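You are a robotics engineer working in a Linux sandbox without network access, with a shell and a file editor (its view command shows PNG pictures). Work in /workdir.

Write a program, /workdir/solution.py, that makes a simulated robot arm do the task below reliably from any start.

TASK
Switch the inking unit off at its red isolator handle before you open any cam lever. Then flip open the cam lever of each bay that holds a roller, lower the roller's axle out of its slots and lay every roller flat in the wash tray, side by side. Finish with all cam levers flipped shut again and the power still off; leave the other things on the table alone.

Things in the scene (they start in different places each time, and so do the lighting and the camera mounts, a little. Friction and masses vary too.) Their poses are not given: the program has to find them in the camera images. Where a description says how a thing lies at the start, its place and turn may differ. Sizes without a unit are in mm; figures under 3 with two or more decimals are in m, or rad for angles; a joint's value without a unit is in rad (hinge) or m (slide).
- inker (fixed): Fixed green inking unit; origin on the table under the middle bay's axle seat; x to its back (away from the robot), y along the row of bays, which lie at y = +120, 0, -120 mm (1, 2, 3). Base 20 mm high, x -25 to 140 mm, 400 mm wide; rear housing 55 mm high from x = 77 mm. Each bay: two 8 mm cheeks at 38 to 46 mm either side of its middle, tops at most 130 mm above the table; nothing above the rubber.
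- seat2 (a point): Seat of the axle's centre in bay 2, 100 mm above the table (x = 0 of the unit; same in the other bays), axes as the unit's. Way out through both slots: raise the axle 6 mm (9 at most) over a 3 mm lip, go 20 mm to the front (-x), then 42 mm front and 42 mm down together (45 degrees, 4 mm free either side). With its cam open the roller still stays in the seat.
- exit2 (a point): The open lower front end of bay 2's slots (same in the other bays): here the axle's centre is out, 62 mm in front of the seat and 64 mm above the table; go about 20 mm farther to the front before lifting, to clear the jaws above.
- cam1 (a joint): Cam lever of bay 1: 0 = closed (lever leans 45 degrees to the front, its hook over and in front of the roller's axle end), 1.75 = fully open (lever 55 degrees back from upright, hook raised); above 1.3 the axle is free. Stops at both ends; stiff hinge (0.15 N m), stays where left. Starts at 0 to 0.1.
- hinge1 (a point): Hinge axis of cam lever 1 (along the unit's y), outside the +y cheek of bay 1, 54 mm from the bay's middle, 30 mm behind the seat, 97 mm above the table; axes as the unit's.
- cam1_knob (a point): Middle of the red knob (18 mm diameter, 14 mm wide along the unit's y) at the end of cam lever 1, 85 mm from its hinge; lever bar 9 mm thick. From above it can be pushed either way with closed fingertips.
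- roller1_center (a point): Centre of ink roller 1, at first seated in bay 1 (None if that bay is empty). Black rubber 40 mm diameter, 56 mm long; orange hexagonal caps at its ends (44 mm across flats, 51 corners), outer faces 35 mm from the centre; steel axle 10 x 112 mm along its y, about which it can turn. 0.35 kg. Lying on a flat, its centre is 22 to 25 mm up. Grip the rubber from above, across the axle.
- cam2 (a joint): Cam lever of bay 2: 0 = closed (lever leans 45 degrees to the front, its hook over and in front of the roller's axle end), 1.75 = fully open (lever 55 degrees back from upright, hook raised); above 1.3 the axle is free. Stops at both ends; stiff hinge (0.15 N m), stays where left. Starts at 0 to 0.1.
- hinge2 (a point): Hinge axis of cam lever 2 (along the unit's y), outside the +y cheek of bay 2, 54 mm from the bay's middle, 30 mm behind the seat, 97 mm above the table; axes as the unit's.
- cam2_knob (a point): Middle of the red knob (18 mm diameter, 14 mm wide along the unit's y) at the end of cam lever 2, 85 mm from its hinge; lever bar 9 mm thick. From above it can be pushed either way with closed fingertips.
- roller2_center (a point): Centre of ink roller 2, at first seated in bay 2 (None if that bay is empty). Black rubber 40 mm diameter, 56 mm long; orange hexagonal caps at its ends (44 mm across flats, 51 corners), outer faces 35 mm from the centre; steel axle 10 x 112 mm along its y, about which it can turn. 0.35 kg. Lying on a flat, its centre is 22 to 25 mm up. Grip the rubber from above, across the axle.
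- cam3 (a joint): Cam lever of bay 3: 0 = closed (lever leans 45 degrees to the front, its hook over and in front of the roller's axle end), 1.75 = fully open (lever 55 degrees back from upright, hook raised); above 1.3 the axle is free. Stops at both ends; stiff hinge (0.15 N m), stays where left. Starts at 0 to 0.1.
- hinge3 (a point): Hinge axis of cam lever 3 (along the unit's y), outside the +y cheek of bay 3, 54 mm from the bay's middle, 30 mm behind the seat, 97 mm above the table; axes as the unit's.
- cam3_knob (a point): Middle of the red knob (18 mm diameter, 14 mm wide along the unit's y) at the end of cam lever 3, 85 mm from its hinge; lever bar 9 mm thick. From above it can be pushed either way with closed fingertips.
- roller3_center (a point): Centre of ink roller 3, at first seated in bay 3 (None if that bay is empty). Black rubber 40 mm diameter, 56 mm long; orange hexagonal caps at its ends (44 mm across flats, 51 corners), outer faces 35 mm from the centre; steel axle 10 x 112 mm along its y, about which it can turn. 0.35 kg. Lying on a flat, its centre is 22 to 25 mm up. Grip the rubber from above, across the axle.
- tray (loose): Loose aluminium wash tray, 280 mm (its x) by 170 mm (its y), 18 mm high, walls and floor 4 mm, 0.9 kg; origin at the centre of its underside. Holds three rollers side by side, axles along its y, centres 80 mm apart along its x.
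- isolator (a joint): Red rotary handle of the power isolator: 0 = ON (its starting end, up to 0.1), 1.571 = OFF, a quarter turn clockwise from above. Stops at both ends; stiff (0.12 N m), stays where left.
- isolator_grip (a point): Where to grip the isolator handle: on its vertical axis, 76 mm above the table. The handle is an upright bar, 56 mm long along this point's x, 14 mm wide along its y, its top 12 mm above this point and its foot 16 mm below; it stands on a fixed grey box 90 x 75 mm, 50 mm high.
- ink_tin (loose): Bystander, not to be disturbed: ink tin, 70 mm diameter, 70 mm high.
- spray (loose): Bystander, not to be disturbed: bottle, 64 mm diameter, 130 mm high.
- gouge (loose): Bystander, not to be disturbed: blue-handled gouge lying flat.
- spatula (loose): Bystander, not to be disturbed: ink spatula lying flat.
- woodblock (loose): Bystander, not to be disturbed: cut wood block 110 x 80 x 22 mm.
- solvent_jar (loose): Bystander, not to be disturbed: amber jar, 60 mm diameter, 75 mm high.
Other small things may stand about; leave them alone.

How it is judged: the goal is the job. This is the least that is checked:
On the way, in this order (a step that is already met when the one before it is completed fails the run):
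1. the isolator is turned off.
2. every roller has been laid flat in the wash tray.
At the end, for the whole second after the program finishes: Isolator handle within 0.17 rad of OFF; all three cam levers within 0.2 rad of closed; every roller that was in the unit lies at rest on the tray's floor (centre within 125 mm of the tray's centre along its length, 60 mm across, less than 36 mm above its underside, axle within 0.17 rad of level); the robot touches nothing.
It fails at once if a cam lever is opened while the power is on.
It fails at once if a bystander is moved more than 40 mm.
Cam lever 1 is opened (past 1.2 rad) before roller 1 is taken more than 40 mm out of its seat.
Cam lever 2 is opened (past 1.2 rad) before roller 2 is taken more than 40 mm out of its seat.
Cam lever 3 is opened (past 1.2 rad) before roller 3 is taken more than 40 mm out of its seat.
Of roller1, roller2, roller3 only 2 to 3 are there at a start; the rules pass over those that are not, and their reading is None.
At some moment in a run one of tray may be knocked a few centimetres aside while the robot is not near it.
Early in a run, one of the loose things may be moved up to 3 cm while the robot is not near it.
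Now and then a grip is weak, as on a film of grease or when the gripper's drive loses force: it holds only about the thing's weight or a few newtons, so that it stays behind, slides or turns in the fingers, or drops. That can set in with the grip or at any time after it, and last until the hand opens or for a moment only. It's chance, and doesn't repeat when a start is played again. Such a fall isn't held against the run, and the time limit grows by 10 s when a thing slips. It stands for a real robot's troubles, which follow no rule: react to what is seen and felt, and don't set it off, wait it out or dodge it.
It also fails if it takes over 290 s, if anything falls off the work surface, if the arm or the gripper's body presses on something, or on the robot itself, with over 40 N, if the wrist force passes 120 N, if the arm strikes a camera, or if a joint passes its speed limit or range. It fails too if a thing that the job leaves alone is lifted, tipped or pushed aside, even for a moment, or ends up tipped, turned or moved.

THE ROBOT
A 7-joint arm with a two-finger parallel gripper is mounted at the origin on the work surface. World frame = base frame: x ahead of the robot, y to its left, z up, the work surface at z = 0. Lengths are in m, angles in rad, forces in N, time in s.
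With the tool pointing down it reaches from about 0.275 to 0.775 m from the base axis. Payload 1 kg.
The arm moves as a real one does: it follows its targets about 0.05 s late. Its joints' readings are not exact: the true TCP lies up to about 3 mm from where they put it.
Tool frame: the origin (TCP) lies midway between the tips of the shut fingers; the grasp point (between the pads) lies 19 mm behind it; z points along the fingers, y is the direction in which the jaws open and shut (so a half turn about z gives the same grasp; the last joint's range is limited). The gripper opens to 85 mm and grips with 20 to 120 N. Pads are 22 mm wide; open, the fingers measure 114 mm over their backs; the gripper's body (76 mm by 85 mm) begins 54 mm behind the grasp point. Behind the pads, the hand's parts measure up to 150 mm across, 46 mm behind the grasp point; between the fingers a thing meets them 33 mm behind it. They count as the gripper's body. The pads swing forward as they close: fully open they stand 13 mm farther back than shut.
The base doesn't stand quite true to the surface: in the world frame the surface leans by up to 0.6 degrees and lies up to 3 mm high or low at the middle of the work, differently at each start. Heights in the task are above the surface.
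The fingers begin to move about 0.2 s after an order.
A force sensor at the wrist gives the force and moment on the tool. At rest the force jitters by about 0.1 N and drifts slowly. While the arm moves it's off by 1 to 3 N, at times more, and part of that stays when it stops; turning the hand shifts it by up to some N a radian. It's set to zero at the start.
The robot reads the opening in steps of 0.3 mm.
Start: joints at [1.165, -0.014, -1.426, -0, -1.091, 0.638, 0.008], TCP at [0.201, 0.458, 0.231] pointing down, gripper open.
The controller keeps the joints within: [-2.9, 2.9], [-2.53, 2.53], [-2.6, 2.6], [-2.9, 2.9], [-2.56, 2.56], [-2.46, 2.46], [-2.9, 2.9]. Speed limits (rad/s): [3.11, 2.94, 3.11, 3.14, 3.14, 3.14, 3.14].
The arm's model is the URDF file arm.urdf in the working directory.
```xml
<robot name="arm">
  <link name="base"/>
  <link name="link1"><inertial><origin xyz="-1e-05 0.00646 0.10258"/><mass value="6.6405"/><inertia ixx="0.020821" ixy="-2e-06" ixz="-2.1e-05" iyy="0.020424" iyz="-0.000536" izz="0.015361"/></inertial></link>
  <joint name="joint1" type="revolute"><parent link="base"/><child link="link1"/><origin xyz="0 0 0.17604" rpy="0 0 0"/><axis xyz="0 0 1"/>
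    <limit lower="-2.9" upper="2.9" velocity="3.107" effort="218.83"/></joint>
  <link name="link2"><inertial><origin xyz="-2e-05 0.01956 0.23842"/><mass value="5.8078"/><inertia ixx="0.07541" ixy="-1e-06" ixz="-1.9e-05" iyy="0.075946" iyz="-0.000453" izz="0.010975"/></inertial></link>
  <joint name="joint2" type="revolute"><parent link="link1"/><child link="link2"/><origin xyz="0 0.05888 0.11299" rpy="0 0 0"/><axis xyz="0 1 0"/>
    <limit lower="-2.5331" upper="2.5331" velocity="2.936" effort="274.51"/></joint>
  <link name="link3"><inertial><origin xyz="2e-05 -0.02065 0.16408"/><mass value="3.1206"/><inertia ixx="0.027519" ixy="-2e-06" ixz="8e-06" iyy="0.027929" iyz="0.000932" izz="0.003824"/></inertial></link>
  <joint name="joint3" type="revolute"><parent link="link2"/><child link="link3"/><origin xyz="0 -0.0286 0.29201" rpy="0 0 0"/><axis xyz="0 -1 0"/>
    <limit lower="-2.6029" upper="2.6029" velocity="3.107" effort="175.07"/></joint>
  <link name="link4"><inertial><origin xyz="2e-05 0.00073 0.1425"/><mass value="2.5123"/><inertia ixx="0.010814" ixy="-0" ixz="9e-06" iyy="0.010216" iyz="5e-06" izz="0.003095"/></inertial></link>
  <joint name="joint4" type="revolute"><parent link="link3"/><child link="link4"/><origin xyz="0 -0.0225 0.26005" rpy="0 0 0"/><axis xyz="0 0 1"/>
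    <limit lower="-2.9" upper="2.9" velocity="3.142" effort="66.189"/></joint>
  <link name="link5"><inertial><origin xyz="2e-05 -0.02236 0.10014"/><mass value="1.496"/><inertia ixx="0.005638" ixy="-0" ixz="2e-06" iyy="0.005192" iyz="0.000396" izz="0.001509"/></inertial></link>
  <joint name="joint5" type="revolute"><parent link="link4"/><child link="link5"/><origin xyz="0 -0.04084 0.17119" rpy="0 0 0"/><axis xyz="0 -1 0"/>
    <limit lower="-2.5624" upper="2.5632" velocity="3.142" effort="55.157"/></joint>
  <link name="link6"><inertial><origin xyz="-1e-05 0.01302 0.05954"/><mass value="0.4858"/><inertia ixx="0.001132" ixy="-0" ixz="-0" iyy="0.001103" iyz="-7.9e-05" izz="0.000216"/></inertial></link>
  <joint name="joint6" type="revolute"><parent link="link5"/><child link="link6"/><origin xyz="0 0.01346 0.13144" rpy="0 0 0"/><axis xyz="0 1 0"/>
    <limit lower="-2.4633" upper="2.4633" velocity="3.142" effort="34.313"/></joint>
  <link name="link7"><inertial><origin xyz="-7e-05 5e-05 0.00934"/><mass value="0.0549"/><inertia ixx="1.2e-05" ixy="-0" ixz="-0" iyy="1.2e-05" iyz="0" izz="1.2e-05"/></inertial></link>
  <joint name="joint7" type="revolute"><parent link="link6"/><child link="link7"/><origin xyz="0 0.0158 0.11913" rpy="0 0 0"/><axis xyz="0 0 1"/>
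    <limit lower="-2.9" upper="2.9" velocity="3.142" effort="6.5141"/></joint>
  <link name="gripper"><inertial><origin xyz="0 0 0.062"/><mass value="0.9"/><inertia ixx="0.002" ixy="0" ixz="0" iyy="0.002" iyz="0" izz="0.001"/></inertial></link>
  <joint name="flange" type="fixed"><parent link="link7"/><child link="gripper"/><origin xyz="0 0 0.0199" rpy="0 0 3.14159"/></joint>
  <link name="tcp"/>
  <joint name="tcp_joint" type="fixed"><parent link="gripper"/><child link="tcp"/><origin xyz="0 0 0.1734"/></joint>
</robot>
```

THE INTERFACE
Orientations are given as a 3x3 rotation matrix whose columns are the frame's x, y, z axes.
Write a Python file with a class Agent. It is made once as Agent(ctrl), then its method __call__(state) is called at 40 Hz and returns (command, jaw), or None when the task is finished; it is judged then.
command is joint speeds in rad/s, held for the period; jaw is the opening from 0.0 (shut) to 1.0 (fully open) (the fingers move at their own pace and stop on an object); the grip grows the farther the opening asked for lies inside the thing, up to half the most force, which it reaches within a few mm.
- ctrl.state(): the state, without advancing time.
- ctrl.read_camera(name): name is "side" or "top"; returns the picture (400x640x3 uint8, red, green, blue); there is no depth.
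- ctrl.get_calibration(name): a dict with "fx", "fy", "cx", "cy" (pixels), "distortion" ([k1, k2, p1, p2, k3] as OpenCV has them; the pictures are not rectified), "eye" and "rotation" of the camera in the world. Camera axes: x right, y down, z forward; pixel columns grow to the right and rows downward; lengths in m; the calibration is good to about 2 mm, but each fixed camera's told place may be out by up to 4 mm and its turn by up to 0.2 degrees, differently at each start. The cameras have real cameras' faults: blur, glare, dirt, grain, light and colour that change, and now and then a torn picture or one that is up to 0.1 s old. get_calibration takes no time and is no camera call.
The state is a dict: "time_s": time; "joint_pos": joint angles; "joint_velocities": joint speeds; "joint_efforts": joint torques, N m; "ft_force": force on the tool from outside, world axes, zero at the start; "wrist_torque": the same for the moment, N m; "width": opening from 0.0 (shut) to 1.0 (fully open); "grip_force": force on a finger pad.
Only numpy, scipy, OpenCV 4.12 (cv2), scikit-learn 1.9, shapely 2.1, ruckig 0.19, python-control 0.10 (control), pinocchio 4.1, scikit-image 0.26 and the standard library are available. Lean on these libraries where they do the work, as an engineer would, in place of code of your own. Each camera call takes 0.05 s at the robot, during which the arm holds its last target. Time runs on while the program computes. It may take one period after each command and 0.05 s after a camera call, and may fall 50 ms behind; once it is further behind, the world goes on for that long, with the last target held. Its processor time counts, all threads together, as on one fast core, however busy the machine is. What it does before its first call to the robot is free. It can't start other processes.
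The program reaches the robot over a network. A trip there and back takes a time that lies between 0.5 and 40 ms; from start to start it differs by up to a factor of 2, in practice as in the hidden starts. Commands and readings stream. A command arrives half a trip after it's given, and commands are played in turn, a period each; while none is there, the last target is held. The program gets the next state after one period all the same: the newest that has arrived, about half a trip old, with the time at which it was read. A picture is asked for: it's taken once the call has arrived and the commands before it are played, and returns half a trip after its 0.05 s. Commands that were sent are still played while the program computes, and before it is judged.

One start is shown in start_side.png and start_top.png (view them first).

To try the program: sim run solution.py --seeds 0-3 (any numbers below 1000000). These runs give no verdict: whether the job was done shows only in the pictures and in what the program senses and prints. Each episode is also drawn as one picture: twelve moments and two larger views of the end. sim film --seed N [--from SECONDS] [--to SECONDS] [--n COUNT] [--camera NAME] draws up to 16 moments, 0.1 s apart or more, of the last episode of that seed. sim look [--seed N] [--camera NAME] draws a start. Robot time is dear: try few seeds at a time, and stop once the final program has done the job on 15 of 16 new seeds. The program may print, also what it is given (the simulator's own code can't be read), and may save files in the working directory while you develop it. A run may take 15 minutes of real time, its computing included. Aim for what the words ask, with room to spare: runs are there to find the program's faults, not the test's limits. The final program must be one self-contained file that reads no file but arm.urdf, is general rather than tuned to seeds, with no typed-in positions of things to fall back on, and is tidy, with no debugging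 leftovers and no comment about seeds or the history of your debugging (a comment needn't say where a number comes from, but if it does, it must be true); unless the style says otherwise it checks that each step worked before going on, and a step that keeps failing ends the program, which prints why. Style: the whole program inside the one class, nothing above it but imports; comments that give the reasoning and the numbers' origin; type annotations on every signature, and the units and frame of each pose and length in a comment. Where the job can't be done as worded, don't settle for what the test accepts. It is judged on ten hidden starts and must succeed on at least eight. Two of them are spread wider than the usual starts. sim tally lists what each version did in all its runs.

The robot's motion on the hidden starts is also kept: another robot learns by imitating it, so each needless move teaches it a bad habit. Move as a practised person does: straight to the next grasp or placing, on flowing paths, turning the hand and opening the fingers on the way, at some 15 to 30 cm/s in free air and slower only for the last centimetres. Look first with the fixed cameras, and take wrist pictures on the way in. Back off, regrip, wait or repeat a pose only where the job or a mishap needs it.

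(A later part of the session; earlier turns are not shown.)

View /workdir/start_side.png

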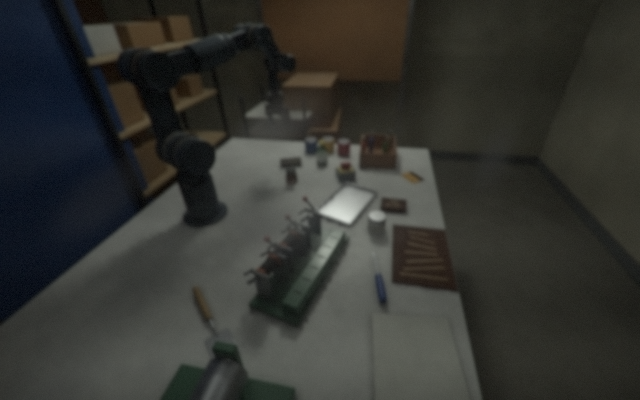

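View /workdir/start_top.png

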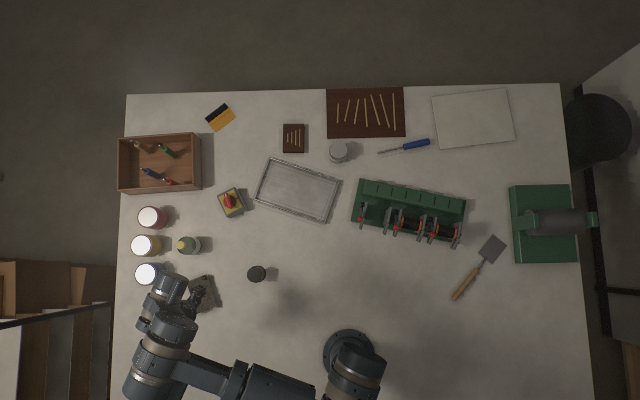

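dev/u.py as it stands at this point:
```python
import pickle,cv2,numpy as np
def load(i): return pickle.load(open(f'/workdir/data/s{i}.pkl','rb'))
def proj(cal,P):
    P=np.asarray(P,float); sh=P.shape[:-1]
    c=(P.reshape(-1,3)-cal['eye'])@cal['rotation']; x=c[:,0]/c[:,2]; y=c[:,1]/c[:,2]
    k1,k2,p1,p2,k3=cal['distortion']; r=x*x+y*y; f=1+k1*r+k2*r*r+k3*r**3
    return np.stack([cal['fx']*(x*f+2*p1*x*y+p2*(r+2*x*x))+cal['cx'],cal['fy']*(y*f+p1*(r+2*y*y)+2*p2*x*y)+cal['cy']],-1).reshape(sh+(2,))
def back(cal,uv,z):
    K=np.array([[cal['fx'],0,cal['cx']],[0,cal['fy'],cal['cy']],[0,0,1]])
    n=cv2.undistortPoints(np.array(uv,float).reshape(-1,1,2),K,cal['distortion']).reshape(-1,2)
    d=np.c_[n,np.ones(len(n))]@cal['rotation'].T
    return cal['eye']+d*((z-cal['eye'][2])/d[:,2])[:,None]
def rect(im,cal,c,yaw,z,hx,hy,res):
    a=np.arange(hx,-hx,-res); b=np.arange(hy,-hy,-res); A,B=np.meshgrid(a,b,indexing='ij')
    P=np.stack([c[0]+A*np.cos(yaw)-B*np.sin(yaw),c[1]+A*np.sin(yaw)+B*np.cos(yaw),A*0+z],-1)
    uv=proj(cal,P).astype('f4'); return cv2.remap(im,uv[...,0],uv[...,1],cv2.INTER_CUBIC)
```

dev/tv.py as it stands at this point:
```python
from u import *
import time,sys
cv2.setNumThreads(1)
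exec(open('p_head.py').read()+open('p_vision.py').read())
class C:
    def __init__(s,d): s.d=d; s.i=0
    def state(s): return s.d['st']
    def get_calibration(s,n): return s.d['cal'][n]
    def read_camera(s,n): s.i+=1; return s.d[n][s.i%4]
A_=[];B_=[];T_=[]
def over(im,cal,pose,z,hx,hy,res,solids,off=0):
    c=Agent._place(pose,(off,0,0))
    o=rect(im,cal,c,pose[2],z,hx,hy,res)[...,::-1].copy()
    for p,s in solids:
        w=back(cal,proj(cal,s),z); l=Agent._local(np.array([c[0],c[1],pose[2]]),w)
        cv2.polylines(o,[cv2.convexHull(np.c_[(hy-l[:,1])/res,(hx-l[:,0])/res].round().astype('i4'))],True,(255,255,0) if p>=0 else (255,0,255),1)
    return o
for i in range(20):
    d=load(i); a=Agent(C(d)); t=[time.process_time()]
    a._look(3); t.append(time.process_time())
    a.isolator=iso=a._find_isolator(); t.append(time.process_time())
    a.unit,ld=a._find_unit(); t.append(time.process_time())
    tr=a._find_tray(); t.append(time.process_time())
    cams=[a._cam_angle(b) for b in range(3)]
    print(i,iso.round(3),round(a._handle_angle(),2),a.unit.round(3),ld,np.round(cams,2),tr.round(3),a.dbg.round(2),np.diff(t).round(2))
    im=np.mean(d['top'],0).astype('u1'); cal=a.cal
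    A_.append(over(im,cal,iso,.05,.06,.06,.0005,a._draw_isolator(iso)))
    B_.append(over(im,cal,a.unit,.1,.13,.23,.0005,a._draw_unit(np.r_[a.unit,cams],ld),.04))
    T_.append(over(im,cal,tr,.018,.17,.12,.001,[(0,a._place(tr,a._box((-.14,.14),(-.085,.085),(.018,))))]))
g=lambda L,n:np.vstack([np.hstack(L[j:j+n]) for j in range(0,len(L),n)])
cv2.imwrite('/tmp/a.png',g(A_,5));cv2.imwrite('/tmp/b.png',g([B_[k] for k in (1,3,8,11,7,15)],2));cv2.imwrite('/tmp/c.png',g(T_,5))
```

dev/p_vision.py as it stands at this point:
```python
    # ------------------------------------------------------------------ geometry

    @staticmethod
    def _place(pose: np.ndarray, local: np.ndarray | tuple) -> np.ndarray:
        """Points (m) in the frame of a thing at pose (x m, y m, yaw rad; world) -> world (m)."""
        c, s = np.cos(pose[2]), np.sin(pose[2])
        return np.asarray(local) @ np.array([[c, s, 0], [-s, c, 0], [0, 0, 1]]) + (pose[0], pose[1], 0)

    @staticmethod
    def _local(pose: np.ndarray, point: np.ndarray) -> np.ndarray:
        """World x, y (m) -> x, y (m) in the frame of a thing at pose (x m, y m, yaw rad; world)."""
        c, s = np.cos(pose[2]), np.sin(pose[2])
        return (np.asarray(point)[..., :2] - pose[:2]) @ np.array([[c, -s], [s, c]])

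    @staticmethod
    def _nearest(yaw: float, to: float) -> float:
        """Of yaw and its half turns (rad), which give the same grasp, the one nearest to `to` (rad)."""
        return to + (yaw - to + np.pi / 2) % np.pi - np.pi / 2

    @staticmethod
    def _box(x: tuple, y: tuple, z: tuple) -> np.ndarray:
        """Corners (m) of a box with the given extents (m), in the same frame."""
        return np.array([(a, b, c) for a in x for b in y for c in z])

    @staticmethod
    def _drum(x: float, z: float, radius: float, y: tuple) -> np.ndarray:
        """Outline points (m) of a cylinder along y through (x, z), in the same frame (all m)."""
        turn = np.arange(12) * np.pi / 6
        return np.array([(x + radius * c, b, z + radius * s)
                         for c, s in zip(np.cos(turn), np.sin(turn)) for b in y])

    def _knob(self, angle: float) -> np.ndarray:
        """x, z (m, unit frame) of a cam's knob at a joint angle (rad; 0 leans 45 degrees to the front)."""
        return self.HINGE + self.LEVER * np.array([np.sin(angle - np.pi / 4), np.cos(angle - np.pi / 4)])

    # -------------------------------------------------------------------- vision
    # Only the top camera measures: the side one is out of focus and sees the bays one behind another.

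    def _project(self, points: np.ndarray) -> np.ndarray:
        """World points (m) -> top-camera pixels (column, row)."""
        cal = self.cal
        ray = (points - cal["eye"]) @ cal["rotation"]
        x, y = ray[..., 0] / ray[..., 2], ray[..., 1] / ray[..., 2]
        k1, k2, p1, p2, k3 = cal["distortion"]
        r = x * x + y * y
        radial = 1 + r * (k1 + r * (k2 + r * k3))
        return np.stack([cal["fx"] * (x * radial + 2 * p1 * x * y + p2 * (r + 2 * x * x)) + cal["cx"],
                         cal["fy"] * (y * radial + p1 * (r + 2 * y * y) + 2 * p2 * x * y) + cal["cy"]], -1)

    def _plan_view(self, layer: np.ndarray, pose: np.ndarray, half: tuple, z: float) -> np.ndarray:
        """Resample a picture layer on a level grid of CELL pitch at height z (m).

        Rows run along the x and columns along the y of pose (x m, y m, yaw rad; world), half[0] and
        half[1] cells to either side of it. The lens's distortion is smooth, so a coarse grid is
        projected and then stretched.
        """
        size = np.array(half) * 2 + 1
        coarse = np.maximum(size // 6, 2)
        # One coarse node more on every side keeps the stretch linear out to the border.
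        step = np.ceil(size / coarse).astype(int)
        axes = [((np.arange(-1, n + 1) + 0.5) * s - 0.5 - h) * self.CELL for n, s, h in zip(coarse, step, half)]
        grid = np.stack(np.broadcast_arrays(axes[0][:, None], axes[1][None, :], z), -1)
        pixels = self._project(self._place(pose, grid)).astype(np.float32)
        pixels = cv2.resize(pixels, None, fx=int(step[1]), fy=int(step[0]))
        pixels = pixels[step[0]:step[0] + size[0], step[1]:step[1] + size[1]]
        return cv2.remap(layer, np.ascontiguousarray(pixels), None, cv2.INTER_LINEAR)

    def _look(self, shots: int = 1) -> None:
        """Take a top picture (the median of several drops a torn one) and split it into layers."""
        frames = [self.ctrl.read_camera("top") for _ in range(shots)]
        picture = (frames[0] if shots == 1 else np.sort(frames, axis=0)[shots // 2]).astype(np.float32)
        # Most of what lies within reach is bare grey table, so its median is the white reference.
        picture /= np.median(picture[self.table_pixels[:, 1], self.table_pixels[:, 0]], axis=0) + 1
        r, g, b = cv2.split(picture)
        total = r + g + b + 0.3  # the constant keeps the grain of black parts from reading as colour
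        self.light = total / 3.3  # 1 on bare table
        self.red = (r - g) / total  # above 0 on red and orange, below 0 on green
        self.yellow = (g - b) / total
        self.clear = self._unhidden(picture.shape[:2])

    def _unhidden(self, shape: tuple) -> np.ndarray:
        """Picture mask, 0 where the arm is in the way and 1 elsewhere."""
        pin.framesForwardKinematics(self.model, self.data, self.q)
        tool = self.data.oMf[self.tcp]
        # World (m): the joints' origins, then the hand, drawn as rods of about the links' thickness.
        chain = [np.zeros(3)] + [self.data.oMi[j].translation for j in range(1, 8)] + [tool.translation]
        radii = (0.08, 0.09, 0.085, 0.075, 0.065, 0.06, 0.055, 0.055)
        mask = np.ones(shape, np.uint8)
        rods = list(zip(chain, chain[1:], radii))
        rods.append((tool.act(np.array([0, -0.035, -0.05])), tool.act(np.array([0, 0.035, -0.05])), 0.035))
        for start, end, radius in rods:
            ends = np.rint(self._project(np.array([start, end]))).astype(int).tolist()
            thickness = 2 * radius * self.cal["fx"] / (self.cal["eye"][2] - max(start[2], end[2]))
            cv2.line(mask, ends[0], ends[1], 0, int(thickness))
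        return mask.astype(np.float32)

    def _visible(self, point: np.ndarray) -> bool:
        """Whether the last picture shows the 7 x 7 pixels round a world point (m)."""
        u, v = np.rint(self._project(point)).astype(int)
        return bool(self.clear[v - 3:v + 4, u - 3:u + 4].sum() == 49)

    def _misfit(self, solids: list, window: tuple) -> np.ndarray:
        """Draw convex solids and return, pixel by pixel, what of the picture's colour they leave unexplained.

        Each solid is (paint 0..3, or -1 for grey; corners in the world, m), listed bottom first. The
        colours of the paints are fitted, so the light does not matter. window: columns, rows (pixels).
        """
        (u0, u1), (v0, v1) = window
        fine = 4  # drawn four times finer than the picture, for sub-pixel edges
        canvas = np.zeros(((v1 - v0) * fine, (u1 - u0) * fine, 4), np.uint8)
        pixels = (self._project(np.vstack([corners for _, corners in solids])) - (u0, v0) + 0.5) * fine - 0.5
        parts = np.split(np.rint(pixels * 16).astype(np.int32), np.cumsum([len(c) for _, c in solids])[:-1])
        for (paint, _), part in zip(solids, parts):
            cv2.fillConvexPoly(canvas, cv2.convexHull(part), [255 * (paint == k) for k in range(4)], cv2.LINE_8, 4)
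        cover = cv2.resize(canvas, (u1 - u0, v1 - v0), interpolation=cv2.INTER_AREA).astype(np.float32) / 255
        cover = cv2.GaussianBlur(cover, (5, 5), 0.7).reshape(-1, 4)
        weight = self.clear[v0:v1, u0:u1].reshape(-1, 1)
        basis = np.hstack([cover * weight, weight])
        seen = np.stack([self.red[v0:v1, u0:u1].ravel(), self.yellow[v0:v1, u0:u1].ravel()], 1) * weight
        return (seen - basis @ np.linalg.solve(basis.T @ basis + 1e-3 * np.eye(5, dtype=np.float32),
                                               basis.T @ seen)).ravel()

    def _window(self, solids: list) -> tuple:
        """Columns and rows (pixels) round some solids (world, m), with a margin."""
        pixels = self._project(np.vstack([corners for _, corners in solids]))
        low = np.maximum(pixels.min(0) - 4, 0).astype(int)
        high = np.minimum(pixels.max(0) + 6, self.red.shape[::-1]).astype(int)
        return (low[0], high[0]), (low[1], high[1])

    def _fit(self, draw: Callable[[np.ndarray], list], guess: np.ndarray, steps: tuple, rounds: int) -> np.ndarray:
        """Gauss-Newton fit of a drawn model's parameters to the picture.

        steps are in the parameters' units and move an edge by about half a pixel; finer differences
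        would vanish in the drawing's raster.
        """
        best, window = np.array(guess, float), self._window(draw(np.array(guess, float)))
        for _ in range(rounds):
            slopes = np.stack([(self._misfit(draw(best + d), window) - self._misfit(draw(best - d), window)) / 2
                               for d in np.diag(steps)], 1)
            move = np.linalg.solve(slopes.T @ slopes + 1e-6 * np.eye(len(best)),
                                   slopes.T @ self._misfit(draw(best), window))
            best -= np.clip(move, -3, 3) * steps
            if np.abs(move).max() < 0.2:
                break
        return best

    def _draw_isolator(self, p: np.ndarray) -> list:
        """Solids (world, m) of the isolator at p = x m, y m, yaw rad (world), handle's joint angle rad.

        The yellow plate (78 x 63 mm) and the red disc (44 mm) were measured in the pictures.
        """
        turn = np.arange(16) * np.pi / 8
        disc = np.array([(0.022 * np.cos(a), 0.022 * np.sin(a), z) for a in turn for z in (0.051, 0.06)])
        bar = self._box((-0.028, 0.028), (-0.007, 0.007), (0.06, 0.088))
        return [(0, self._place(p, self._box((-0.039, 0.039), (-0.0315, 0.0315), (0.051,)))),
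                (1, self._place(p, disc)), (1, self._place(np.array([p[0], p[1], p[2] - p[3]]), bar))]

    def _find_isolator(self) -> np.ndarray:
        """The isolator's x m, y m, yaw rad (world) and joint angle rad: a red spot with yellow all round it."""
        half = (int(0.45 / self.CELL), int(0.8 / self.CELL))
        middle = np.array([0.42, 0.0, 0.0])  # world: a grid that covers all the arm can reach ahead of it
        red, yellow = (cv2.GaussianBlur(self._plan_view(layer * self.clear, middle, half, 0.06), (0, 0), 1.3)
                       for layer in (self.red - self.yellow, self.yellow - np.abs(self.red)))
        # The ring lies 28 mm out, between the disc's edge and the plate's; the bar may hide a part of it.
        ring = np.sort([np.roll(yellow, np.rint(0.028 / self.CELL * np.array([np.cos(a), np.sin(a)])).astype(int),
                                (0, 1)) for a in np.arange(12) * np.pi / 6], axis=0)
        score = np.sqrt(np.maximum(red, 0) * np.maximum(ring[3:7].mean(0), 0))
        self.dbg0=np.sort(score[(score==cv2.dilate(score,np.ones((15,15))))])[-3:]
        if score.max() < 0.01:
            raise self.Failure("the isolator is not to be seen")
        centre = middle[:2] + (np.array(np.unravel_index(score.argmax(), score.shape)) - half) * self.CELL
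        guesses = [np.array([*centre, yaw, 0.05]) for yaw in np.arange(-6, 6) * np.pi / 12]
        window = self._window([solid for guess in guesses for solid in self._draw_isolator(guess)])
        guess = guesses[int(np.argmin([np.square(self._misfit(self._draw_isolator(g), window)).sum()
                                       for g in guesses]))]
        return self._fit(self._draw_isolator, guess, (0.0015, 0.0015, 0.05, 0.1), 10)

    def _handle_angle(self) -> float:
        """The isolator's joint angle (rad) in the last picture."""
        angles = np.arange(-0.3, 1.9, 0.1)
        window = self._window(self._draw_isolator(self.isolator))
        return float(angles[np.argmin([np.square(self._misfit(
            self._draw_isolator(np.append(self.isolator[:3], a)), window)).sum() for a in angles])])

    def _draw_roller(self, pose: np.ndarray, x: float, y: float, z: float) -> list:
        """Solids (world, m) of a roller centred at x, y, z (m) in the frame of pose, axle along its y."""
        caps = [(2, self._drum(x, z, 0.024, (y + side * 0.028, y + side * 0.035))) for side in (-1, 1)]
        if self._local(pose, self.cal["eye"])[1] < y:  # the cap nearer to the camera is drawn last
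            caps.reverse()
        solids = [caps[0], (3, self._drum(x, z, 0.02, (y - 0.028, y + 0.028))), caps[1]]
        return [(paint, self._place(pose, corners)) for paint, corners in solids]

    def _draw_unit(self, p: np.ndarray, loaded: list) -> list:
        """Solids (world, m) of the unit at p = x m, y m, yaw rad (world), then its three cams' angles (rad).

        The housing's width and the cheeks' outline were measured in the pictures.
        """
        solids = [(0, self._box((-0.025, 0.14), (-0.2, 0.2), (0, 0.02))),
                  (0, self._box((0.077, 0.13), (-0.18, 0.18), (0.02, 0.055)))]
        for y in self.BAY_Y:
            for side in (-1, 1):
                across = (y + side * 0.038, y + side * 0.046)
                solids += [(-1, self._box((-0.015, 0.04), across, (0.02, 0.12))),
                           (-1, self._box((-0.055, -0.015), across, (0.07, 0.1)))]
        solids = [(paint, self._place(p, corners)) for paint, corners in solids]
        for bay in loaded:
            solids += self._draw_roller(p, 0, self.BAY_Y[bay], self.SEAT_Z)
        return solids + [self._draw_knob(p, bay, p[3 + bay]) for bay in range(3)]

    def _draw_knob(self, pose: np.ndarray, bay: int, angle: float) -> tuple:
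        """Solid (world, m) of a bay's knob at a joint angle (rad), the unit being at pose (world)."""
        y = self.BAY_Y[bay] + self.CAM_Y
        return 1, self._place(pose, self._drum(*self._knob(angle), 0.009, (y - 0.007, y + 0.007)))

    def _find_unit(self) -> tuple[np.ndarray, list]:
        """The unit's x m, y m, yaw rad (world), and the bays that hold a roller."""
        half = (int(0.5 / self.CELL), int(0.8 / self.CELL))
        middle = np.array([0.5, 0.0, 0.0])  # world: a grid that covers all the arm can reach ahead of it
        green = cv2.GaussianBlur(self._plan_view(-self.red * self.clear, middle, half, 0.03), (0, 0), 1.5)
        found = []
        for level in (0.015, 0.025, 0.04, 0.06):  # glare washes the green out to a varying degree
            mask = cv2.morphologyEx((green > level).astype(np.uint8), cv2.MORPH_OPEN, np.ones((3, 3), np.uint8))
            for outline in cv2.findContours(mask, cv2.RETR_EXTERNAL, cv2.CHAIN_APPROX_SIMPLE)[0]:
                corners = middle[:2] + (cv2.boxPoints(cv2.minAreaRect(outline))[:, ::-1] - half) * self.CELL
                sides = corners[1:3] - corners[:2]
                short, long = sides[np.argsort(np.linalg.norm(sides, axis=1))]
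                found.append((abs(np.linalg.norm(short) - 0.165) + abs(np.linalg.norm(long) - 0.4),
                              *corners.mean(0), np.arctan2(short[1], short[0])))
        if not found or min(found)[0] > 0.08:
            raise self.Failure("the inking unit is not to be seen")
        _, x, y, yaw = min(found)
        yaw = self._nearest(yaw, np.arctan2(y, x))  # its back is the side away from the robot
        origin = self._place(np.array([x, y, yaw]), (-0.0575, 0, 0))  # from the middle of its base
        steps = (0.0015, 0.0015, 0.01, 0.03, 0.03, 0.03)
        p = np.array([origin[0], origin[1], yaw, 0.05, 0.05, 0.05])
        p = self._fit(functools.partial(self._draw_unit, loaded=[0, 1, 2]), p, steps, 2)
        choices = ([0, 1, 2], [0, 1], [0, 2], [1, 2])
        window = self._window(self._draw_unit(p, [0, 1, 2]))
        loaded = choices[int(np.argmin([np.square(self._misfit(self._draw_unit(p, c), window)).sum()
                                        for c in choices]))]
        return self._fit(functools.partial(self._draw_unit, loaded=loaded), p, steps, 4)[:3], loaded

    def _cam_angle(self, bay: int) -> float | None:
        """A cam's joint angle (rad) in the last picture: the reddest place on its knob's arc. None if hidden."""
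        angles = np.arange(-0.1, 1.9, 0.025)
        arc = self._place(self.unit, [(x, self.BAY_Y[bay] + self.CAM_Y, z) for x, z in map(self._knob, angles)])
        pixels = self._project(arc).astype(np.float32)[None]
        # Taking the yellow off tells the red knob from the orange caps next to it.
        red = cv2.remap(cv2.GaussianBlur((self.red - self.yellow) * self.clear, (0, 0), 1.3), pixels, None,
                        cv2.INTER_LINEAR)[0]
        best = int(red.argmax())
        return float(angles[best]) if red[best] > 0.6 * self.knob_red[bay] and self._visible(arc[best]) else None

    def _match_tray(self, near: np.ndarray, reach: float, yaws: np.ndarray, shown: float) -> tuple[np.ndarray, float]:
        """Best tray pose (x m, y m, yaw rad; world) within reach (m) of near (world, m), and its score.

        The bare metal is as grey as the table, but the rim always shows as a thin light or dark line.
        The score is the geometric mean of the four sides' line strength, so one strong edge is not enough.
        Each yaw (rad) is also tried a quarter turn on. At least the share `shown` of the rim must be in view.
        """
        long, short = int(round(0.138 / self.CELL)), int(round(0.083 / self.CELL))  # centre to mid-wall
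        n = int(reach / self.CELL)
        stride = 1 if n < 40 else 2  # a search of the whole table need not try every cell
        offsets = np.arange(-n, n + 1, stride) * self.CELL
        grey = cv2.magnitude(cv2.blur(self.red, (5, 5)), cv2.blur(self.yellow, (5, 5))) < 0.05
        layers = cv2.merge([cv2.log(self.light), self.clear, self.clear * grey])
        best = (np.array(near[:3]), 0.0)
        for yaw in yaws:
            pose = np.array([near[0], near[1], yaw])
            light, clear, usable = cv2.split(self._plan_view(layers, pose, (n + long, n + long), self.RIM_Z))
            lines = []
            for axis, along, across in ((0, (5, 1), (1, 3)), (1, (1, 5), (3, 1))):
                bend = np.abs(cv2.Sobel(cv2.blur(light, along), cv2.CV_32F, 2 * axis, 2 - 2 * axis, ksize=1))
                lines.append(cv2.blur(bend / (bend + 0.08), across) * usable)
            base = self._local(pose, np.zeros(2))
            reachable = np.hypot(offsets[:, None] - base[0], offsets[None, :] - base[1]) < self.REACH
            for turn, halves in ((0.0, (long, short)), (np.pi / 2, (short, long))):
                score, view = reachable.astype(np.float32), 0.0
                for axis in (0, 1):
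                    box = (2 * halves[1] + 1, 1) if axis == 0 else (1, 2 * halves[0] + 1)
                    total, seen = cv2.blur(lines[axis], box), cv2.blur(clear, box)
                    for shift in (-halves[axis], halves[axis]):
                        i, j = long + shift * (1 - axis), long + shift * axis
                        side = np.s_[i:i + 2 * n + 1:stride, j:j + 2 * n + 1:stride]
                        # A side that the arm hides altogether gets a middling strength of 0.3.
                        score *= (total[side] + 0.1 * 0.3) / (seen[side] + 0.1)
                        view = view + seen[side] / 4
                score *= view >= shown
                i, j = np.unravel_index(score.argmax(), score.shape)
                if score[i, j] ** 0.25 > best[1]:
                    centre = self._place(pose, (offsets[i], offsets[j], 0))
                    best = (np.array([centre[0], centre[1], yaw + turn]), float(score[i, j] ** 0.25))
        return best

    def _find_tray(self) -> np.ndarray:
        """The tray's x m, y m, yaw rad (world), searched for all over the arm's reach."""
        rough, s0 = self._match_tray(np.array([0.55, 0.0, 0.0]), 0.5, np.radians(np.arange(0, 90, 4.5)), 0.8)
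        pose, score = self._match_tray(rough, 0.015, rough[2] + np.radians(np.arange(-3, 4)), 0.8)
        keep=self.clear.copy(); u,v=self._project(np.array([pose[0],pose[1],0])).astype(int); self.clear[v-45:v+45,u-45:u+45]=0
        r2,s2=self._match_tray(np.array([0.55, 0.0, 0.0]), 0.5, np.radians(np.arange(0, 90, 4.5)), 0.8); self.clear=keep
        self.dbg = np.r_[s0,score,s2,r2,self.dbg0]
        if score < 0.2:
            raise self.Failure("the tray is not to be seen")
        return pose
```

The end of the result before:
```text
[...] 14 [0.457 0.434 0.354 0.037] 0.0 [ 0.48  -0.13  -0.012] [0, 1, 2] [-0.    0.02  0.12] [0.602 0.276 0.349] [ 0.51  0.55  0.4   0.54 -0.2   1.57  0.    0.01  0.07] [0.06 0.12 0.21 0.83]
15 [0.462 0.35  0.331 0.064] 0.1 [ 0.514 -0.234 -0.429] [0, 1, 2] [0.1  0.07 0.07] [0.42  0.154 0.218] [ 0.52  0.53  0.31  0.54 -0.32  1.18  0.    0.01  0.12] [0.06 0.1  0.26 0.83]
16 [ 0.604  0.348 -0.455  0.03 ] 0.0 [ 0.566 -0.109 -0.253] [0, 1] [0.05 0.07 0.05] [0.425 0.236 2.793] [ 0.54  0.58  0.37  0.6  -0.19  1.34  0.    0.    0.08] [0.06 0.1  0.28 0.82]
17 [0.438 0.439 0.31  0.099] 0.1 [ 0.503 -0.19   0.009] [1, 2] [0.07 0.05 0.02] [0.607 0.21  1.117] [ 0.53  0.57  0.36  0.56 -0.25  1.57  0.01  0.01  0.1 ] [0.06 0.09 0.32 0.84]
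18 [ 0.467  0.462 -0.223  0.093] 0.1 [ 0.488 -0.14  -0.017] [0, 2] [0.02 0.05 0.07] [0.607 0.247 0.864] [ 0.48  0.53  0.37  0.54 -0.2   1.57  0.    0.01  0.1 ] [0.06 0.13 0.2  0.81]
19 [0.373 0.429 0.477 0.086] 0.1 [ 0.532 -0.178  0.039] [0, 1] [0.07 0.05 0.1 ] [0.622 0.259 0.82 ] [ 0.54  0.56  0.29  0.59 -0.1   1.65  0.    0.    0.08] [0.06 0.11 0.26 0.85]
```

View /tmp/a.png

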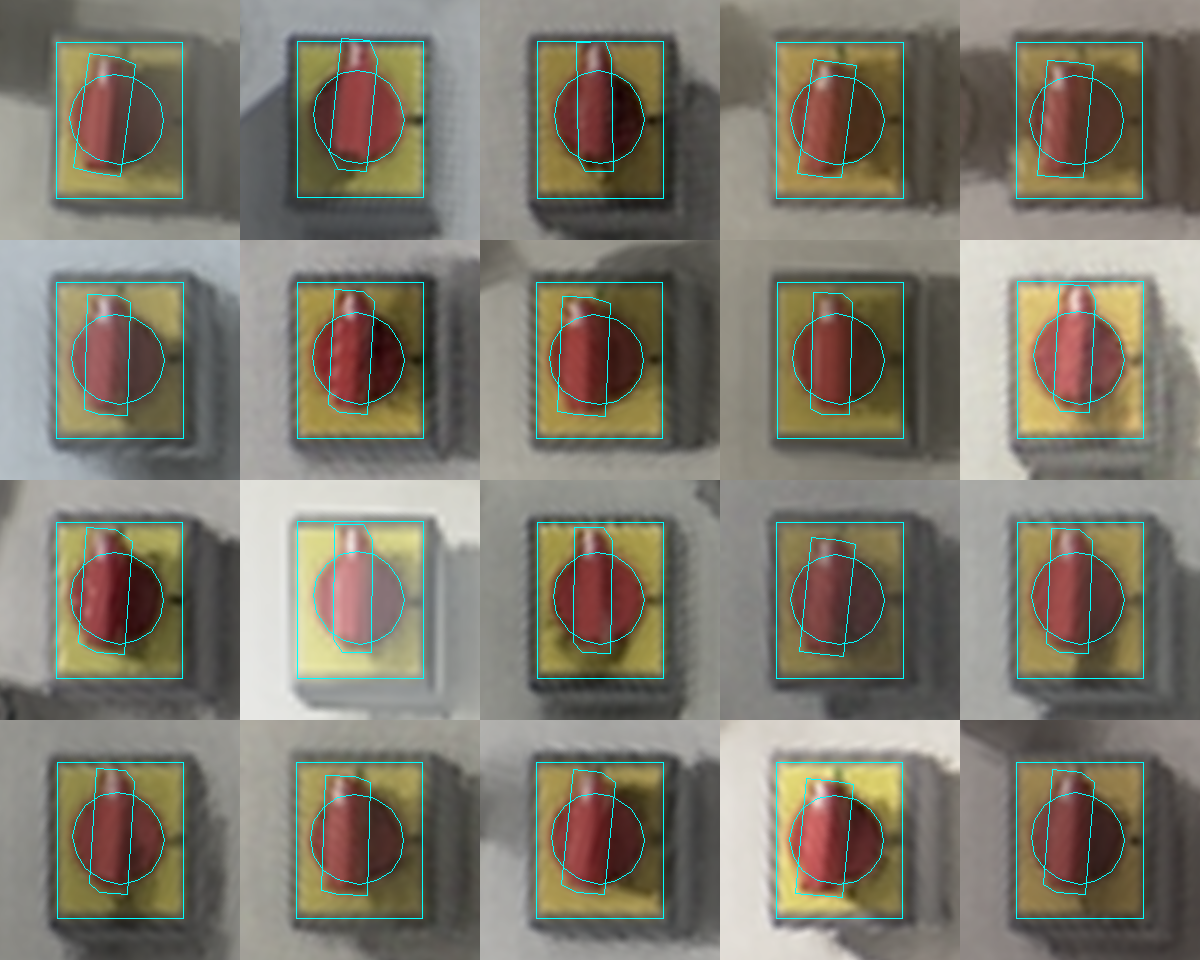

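```bash
cd /workdir/dev; python - <<'E'
s=open('p_vision.py').read()
s=s.replace("\n        self.dbg0=np.sort(score[(score==cv2.dilate(score,np.ones((15,15))))])[-3:]","").replace("score.max() < 0.01","score.max() < 0.015")
i=s.index("        keep=self.clear.copy()"); j=s.index("        if score < 0.2")
s=s[:i]+s[j:]
s=s.replace("rough, s0 =","rough, _ =").replace("score < 0.2:","score < 0.3:")
s=s.replace('''            base = self._local(pose, np.zeros(2))
            reachable = np.hypot(offsets[:, None] - base[0], offsets[None, :] - base[1]) < self.REACH
''','''            # The tray lies within reach, and not on the unit, whose cheeks make lines too.
            base, unit = (np.hypot(offsets[:, None] - x, offsets[None, :] - y) for x, y in self._local(
                pose, np.array([np.zeros(3), self._place(self.unit, (0.0575, 0, 0))])))
            possible = (base < self.REACH) & (unit > 0.2)
''').replace("reachable.astype","possible.astype")
open('p_vision.py','w').write(s)
E
cat > p_head.py <<'E'
import functools
from collections.abc import Callable, Generator
from typing import Any

import cv2
import numpy as np
import pinocchio as pin


class Agent:
    class Failure(Exception):
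        """A step that keeps failing; the message says why."""

    DT = 0.025
    CELL=0.003; REACH=0.775; RIM_Z=0.018; SEAT_Z=.1; BAY_Y=(.12,0,-.12); CAM_Y=.054; HINGE=np.array([.03,.097]); LEVER=.085
    GRIP=0.017; OPENING=0.085; FAST=0.3; ACCEL=1.0; FINGER=0.011; TILT=0.26
    METRIC=np.array([1,1,1,.17,.2,.2])

    def __init__(self, ctrl: Any) -> None:
        self.ctrl = ctrl
        self.model = pin.buildModelFromUrdf("arm.urdf")
        self.data = self.model.createData()
        self.tcp = self.model.getFrameId("tcp")
        self.cal = ctrl.get_calibration("top")
        g=np.array([(r*np.cos(a),r*np.sin(a),0) for r in np.linspace(.2,.75,20) for a in np.linspace(-1,1,40)])
        self.table_pixels=np.rint(self._project(g)).astype(int)
        self.knob_red=[0,0,0]
        self.state=ctrl.state()
        self.q=np.array(self.state['joint_pos']); self.posture=self.q.copy()
        pin.framesForwardKinematics(self.model,self.data,self.q); T=self.data.oMf[self.tcp]
        self.pose=np.r_[T.act(np.array([0,0,-self.GRIP])),np.arctan2(T.rotation[1,1],T.rotation[0,1]),0,0]
        self.wrist_zero=self.q[6]+self.pose[3]-self.q[0]
        self.jaw=self.OPENING
        self.shift=np.zeros(3)
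        self.script=self._job()

    def __call__(self, state: dict) -> tuple[np.ndarray, float] | None:
        self.state = state
        try:
            return next(self.script, None)
        except self.Failure as failure:
            print(f"Giving up: {failure}.")
            return None

E
cat > p_motion.py <<'E'

    # -------------------------------------------------------------------- motion

    def _hand(self, frame: np.ndarray, local: np.ndarray | tuple, yaw: float, tilt: float = 0.0) -> np.ndarray:
        """Hand pose with the grip point at `local` (m) in a seen thing's frame (x m, y m, yaw rad; world).

        yaw (rad, world) is the jaws' direction; tilt (rad) leans the fingers towards the frame's +x.
        """
        return np.r_[self._place(frame, local) + self.shift, yaw, tilt * np.cos(frame[2]), tilt * np.sin(frame[2])]

    def _jaw_yaw(self, yaw: float, at: np.ndarray, turn: float = 0.0) -> float:
        """The half turn of yaw (rad, world) nearest to the hand's that keeps the last joint in its range.

        at: where the hand will be (world x, y; m); turn (rad): how far it will turn from there.
        """
        free = self.wrist_zero + np.arctan2(at[1], at[0])  # the yaw at which the last joint reads 0
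        options = self._nearest(yaw, self.pose[3]) + np.pi * np.arange(-2, 3)
        options = options[np.maximum(np.abs(options - free), np.abs(options + turn - free)) < 2.65]
        return float(options[np.abs(options - self.pose[3]).argmin()])

    def _step(self, pose: np.ndarray) -> Generator:
        """Send one period's command, which takes the joints' targets to a hand pose."""
        c, s = np.cos(pose[3]), np.sin(pose[3])
        rotation = pin.exp3(np.array([pose[5], -pose[4], 0.0])) @ np.array([[-s, c, 0], [c, s, 0], [0, 0, -1]])
        goal = pose[:3] + self.GRIP * rotation[:, 2]
        # The spare joint is spent on staying near the starting posture, in step with the motion so
        # that the arm is still whenever the hand is.
        pull = min(2.0 * np.linalg.norm((pose - self.pose) * self.METRIC), 0.02) * (self.posture - self.q)
        pull[[0, 6]] = 0
        q = self.q + pull
        for _ in range(3):
            jacobian = pin.computeFrameJacobian(self.model, self.data, q, self.tcp, pin.LOCAL_WORLD_ALIGNED)
            tool = pin.updateFramePlacement(self.model, self.data, self.tcp)
            error = np.r_[goal - tool.translation, pin.log3(rotation @ tool.rotation.T)]
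            q += jacobian.T @ np.linalg.solve(jacobian @ jacobian.T + 1e-4 * np.eye(6), error)
        q = np.clip(q, self.model.lowerPositionLimit + 0.05, self.model.upperPositionLimit - 0.05)
        speed = (q - self.q) / self.DT
        speed /= max(1.0, np.abs(speed / self.model.velocityLimit).max() / 0.8)
        self.q, self.pose = self.q + speed * self.DT, np.array(pose)
        yield speed, self.jaw / self.OPENING

    def _path(self, legs: list) -> np.ndarray:
        """Hand poses, one per period, from the present pose through legs of (pose, speed m/s, rounding m).

        The corner at a leg's end is rounded off over that distance, so that the hand never stops on the way.
        """
        points = np.array([self.pose] + [pose for pose, _, _ in legs]) * self.METRIC
        lengths = np.linalg.norm(np.diff(points, axis=0), axis=1) + 1e-9
        cuts = [0.0] + [min(leg[2], a / 2, b / 2) for leg, a, b in zip(legs, lengths, lengths[1:])] + [0.0]
        ways = np.diff(points, axis=0) / lengths[:, None]
        curve, limit = [points[:1]], [np.zeros(1)]
        for k, (_, speed, _) in enumerate(legs):
            start, end = points[k] + cuts[k] * ways[k], points[k + 1] - cuts[k + 1] * ways[k]
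            t = np.linspace(0, 1, int(lengths[k] / 0.002) + 5)[1:, None]
            curve.append(start + t * (end - start))
            limit.append(np.full(len(t), speed))
            if k + 1 < len(legs):
                cut, t = cuts[k + 1], np.linspace(0, 1, 17)[1:, None]
                curve.append((1 - t) ** 2 * end + 2 * t * (1 - t) * points[k + 1]
                             + t ** 2 * (points[k + 1] + cut * ways[k + 1]))
                # On the parabola the acceleration is v^2 |change of direction| / (2 cut).
                cornering = np.sqrt(2 * self.ACCEL * cut / (np.linalg.norm(ways[k + 1] - ways[k]) + 1e-6))
                limit.append(np.minimum(speed + t[:, 0] * (legs[k + 1][1] - speed), max(cornering, 0.01)))
        curve, limit = np.vstack(curve), np.concatenate(limit)
        limit[-1] = 0
        gaps = np.linalg.norm(np.diff(curve, axis=0), axis=1)
        gain = 2 * self.ACCEL * np.r_[0, np.cumsum(gaps)]  # v^2 can change by this much along the curve
        squared = np.minimum(gain + np.minimum.accumulate(limit ** 2 - gain),
                             np.minimum.accumulate((limit ** 2 + gain)[::-1])[::-1] - gain)
        speeds = np.sqrt(np.maximum(squared, 0))
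        times = np.r_[0, np.cumsum(2 * gaps / (speeds[1:] + speeds[:-1] + 1e-6))]
        ticks = np.arange(-2, times[-1] / self.DT + 4) * self.DT
        poses = np.stack([np.interp(ticks, times, column) for column in curve.T], 1)
        # A mean over four periods takes the steps out of the acceleration.
        return (poses[:-3] + poses[1:-2] + poses[2:-1] + poses[3:]) / 4 / self.METRIC

    def _move(self, legs: list) -> Generator:
        """Run through legs (see _path) in free air."""
        for pose in self._path(legs):
            yield from self._step(pose)

    def _hold(self, seconds: float) -> Generator:
        """Keep the pose for some seconds."""
        for _ in range(round(seconds / self.DT)):
            yield from self._step(self.pose)

    def _width(self) -> float:
        """The fingers' opening (m)."""
        return self.state["width"] * self.OPENING

    def _give(self, force: np.ndarray, dead: float = 2.0) -> np.ndarray:
        """Change of the hand pose in one period that yields to a force (N, world) beyond `dead` (N)."""
        size = np.linalg.norm(force)
        return np.r_[force / max(size, 1e-6) * min(max(size - dead, 0) * self.YIELD, 0.02) * self.DT, 0, 0, 0]
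E
cat > p_exp.py <<'E'
    YIELD=0.0003
    def _clamp(self, size):
        zero=self.state['ft_force'].copy(); ax=np.array([np.cos(self.pose[3]),np.sin(self.pose[3]),0])
        for k in range(60):
            self.jaw=max(min(self.jaw,size+.010)-0.025*self.DT,size-.008)
            yield from self._step(self.pose+self._give(ax*(ax@(self.state['ft_force']-zero)),1.0))
        return zero
    def _iso(self):
        iso=self.isolator; yaw=self._jaw_yaw(iso[2]-iso[3]+np.pi/2,iso,-np.pi/2)
        self.jaw=.04
        yield from self._move([(self._hand(iso,(0,0,.19),yaw),self.FAST,.05),(self._hand(iso,(0,0,.115),yaw),.2,.01),(self._hand(iso,(0,0,.07+self.GRIP),yaw),.08,0)])
        yield from self._hold(.15)
        p0=self.pose.copy()
        zero=yield from self._clamp(.014)
        give=np.zeros(6); t0=self.state['wrist_torque'][2]
        a=self.pose.copy(); a[3]-=np.pi/2-iso[3]-.15; b=a.copy(); b[3]-=.35
        for p in self._path([(a,.17,.005),(b,.04,0)]):
            give+=self._give((self.state['ft_force']-zero)*(1,1,0))
            yield from self._step(p+give)
            if self.state['wrist_torque'][2]-t0>.8 and p[3]<a[3]: break
        yield from self._hold(.3)
        self.shift[:2]=(self.pose-p0)[:2]; print('shift',self.shift,'turned',p0[3]-self.pose[3]+iso[3])
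        self.jaw=.035
        yield from self._hold(.4)
    def _tip(self,bay,angle,sign,yaw,back=0):
        lean=sign*(angle-np.pi/4); depth=np.interp(lean,(-.8,0,.9),(.022,.014,.009))
        x,z=self._knob(angle); gap=max(.009,depth*np.tan(lean)+.0045/np.cos(lean)) if lean>0 else .009
        return self._hand(self.unit,(x-sign*(gap+self.FINGER+back),self.BAY_Y[bay]+self.CAM_Y,z-depth+self.GRIP),yaw)
    def _flip(self,bay,sign,lead):
        yaw=self._jaw_yaw(self.unit[2],self.unit); self.jaw=0
        a0,a1=(0.05,1.75) if sign>0 else (1.75,0)
        s=self._tip(bay,a0,sign,yaw,.014); up=s.copy(); up[2]=.19+self.GRIP
        yield from self._move(lead+[(up,self.FAST,.03),(s,.15,0)])
        zero=self.state['ft_force'].copy()
        legs=[(self._tip(bay,a,sign,yaw),.1,.01) for a in np.linspace(a0,a1-sign*.2,8)]+[(self._tip(bay,a1+sign*.2,sign,yaw),.025,0)]
        for p in self._path(legs):
            yield from self._step(p)
            if np.linalg.norm(self.state['ft_force']-zero)>12: break
        print('cam',bay,sign,self._local(self.unit,self.pose-np.r_[self.shift,0,0,0]).round(4),round(self.pose[2],4),'nominal',self._local(self.unit,self._tip(bay,a1,sign,yaw)-np.r_[self.shift,0,0,0]).round(4),self._tip(bay,a1,sign,yaw)[2])
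        yield from self._hold(.3)
        up=self.pose.copy(); up[:2]-=sign*.03*np.array([np.cos(self.unit[2]),np.sin(self.unit[2])]); up[2]=.19+self.GRIP
        return [(up,.2,.03)]
    def _roller(self,bay,slot,lead):
        yaw=self._jaw_yaw(self.unit[2],self.unit); y=self.BAY_Y[bay]; u=self.unit; T=self.TILT
        self.jaw=.06
        yield from self._move(lead+[(self._hand(u,(-.028,y,.205),yaw,T),self.FAST,.04),(self._hand(u,(-.01,y,.137),yaw,T),.2,.01),(self._hand(u,(0,y,.1),yaw,T),.08,0)])
        yield from self._hold(.15)
        p0=self.pose.copy()
        zero=yield from self._clamp(.04)
        d=(self.pose-p0); print('roller',bay,d[:3].round(4),self._width()); self.shift+=d[:3]
        self._look(); print([self._cam_angle(b) for b in range(3)],self._handle_angle(),self._match_tray(self.tray,.06,self.tray[2]+np.radians([-3,0,3]),.3))
        give=np.zeros(6)
        for p in self._path([(self._hand(u,(x,y,z),yaw,T),v,r) for x,z,v,r in((0,.106,.03,.002),(-.02,.106,.04,.004),(-.062,.064,.06,.005),(-.09,.062,.1,0))]):
            give+=self._give(self.state['ft_force']-zero,6)
            yield from self._step(p+give)
        print('give',give[:3].round(4))
        yt=self._jaw_yaw(self.tray[2],self.tray)
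        yield from self._move([(self._hand(u,(-.13,y+.03,.115),yaw,T),.2,.04),(self._hand(u,(-.125,.235,.115),yaw,T/2),self.FAST,.06),(self._hand(self.tray,(slot,0,.115),yt),self.FAST,.03),(self._hand(self.tray,(slot,0,.08),yt),.2,0)])
        self._look(); print('hover',self._match_tray(self.tray,.06,self.tray[2]+np.radians([-3,0,3]),.2))
        yield from self._hold(.1)
        zero=self.state['ft_force'].copy()
        for p in self._path([(self._hand(self.tray,(slot,0,.04),yt),.12,.003),(self._hand(self.tray,(slot,0,.015),yt),.025,0)]):
            yield from self._step(p)
            if self.state['ft_force'][2]-zero[2]>5: break
        print('laid',self.pose[2])
        self.jaw=.052
        yield from self._hold(.5)
        up=self.pose.copy(); up[2]=.205
        return [(up,.25,.06)]
    def _job(self):
        self._look(3); self.isolator=self._find_isolator(); self.unit,loaded=self._find_unit(); self.tray=self._find_tray()
        print(self.isolator,self.unit,loaded,self.tray)
        yield from self._iso()
        up=self.pose.copy(); up[2]=.21; lead=[(up,.25,.06)]
        for b in loaded: lead=yield from self._flip(b,1,lead)
        for k,b in enumerate(loaded[::-1]): lead=yield from self._roller(b,(k-1)*.076,lead)
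        for b in loaded: lead=yield from self._flip(b,-1,lead)
        yield from self._move(lead)
        self._look(); print([self._cam_angle(b) for b in range(3)])
E
cat > wrap.py <<'E'

import pickle as _pk, time as _tm
_Base = Agent
class Agent(_Base):
    def __init__(s, ctrl):
        s._log=[]; s._pics=[]
        class P:
            def __getattr__(_,n): return getattr(ctrl,n)
            def read_camera(_,n):
                im=ctrl.read_camera(n); s._pics.append((s.state['time_s'],s.q.copy(),im)); return im
        super().__init__(P())
    def __call__(s, st):
        t=_tm.process_time()
        try: r=super().__call__(st)
        except BaseException: s._dump(); raise
        g=s.script; ph=[]
        while g is not None and hasattr(g,'gi_code'): ph.append(g.gi_code.co_name); g=g.gi_yieldfrom
        s._log.append(dict(st,q=s.q.copy(),pose=s.pose.copy(),jaw=s.jaw,ph='/'.join(ph[1:-1]),cpu=_tm.process_time()-t))
        if r is None: s._dump()
        return r
    def _dump(s):
        fn='/workdir/data/r_%d.pkl'%int(abs(s.cal['eye'][0]*1e7+s.cal['eye'][1]*1e8))
        _pk.dump(dict(log=s._log,pics=s._pics,cal=s.cal,**{k:getattr(s,k,None) for k in('unit','tray','isolator')}),open(fn,'wb')); print('LOG',fn)
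E
cat > run.sh <<'E'
#!/bin/bash
# usage: run.sh program seeds
cd /workdir; sim run $1 --seeds $2 > /tmp/o_$2.txt; cat /tmp/o_$2.txt
python - /tmp/o_$2.txt <<'P'
import re,os,sys
for b in re.split(r'(?m)^(?=seed \d+)',open(sys.argv[1]).read()):
    m=re.search(r'LOG (\S+)',b)
    if m: os.rename(m[1],'data/r%s.pkl'%re.match(r'seed (\d+)',b)[1])
P
E
chmod +x run.sh; cat p_head.py p_vision.py p_motion.py p_exp.py wrap.py > exp.py
cat > dry.py <<'E'
from u import *
import os,sys; os.chdir('/workdir')
exec(open(sys.argv[1]).read())
class C:
    def __init__(s,d): s.d=d; s.i=0
    def state(s): return s.d['st']
    def get_calibration(s,n): return s.d['cal'][n]
    def read_camera(s,n): s.i+=1; return s.d[n][s.i%4]
import io,contextlib
for i in (1,7,15,16,10):
    d=load(i); a=Agent(C(d)); a._dump=lambda:0; E=[];V=[]
    with contextlib.redirect_stdout(io.StringIO()):
      while (r:=a(d['st'])) is not None:
        pin.framesForwardKinematics(a.model,a.data,a.q); E.append(np.linalg.norm(a.data.oMf[a.tcp].act(np.array([0,0,-a.GRIP]))-a.pose[:3])); V.append(r[0])
    Q=np.array([l['q'] for l in a._log]); print(i,len(E)/40,max(E),np.abs(V).max(0).round(2),np.abs(np.diff(V,axis=0)*40).max(0).round(1),'\n',Q.min(0).round(2),Q.max(0).round(2))
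E
python dry.py dev/exp.py
```

```text
1 66.075 1.0678875319615942e-09 [1.1  1.04 0.96 0.39 0.48 0.76 1.13] [4.7 6.5 5.5 2.9 3.6 4.8 6.3] 
 [-0.57 -0.63 -2.23 -0.05 -1.24  0.05  0.01] [ 1.16  0.55 -1.04  0.18 -0.79  0.79  1.91]
7 68.25 3.156060250396851e-09 [0.84 1.18 1.28 0.22 0.36 0.98 1.48] [3.2 7.9 6.6 1.3 2.6 5.8 6.3] 
 [-0.51 -0.4  -2.06 -0.15 -1.09  0.11 -2.06] [ 1.16  0.86 -0.66  0.04 -0.64  1.04  0.01]
15 67.65 2.2444202067643175e-09 [0.89 1.11 1.21 0.23 0.38 0.94 1.  ] [3.5 7.4 6.3 1.6 2.6 5.6 6.3] 
 [-0.73 -0.42 -2.11 -0.11 -1.26  0.1   0.01] [ 1.16  0.7  -0.78  0.09 -0.72  0.94  2.11]
16 46.675 3.6415900205195705e-09 [0.66 1.25 1.36 0.28 0.41 1.03 1.4 ] [2.4 8.3 7.  1.5 2.6 6.  6.3] 
 [-0.17 -0.34 -2.03 -0.13 -1.09  0.11 -2.13] [ 1.16  0.77 -0.69  0.   -0.69  1.    0.01]
10 69.85 3.1030061544539172e-09 [1.09 0.95 1.12 0.55 0.47 0.66 1.6 ] [5.1 4.7 7.3 3.6 2.6 5.1 6.3] 
 [-0.91 -0.53 -2.14 -0.01 -1.22  0.12  0.01] [ 1.16  0.74 -0.73  0.23 -0.7   0.97  2.8 ]
```

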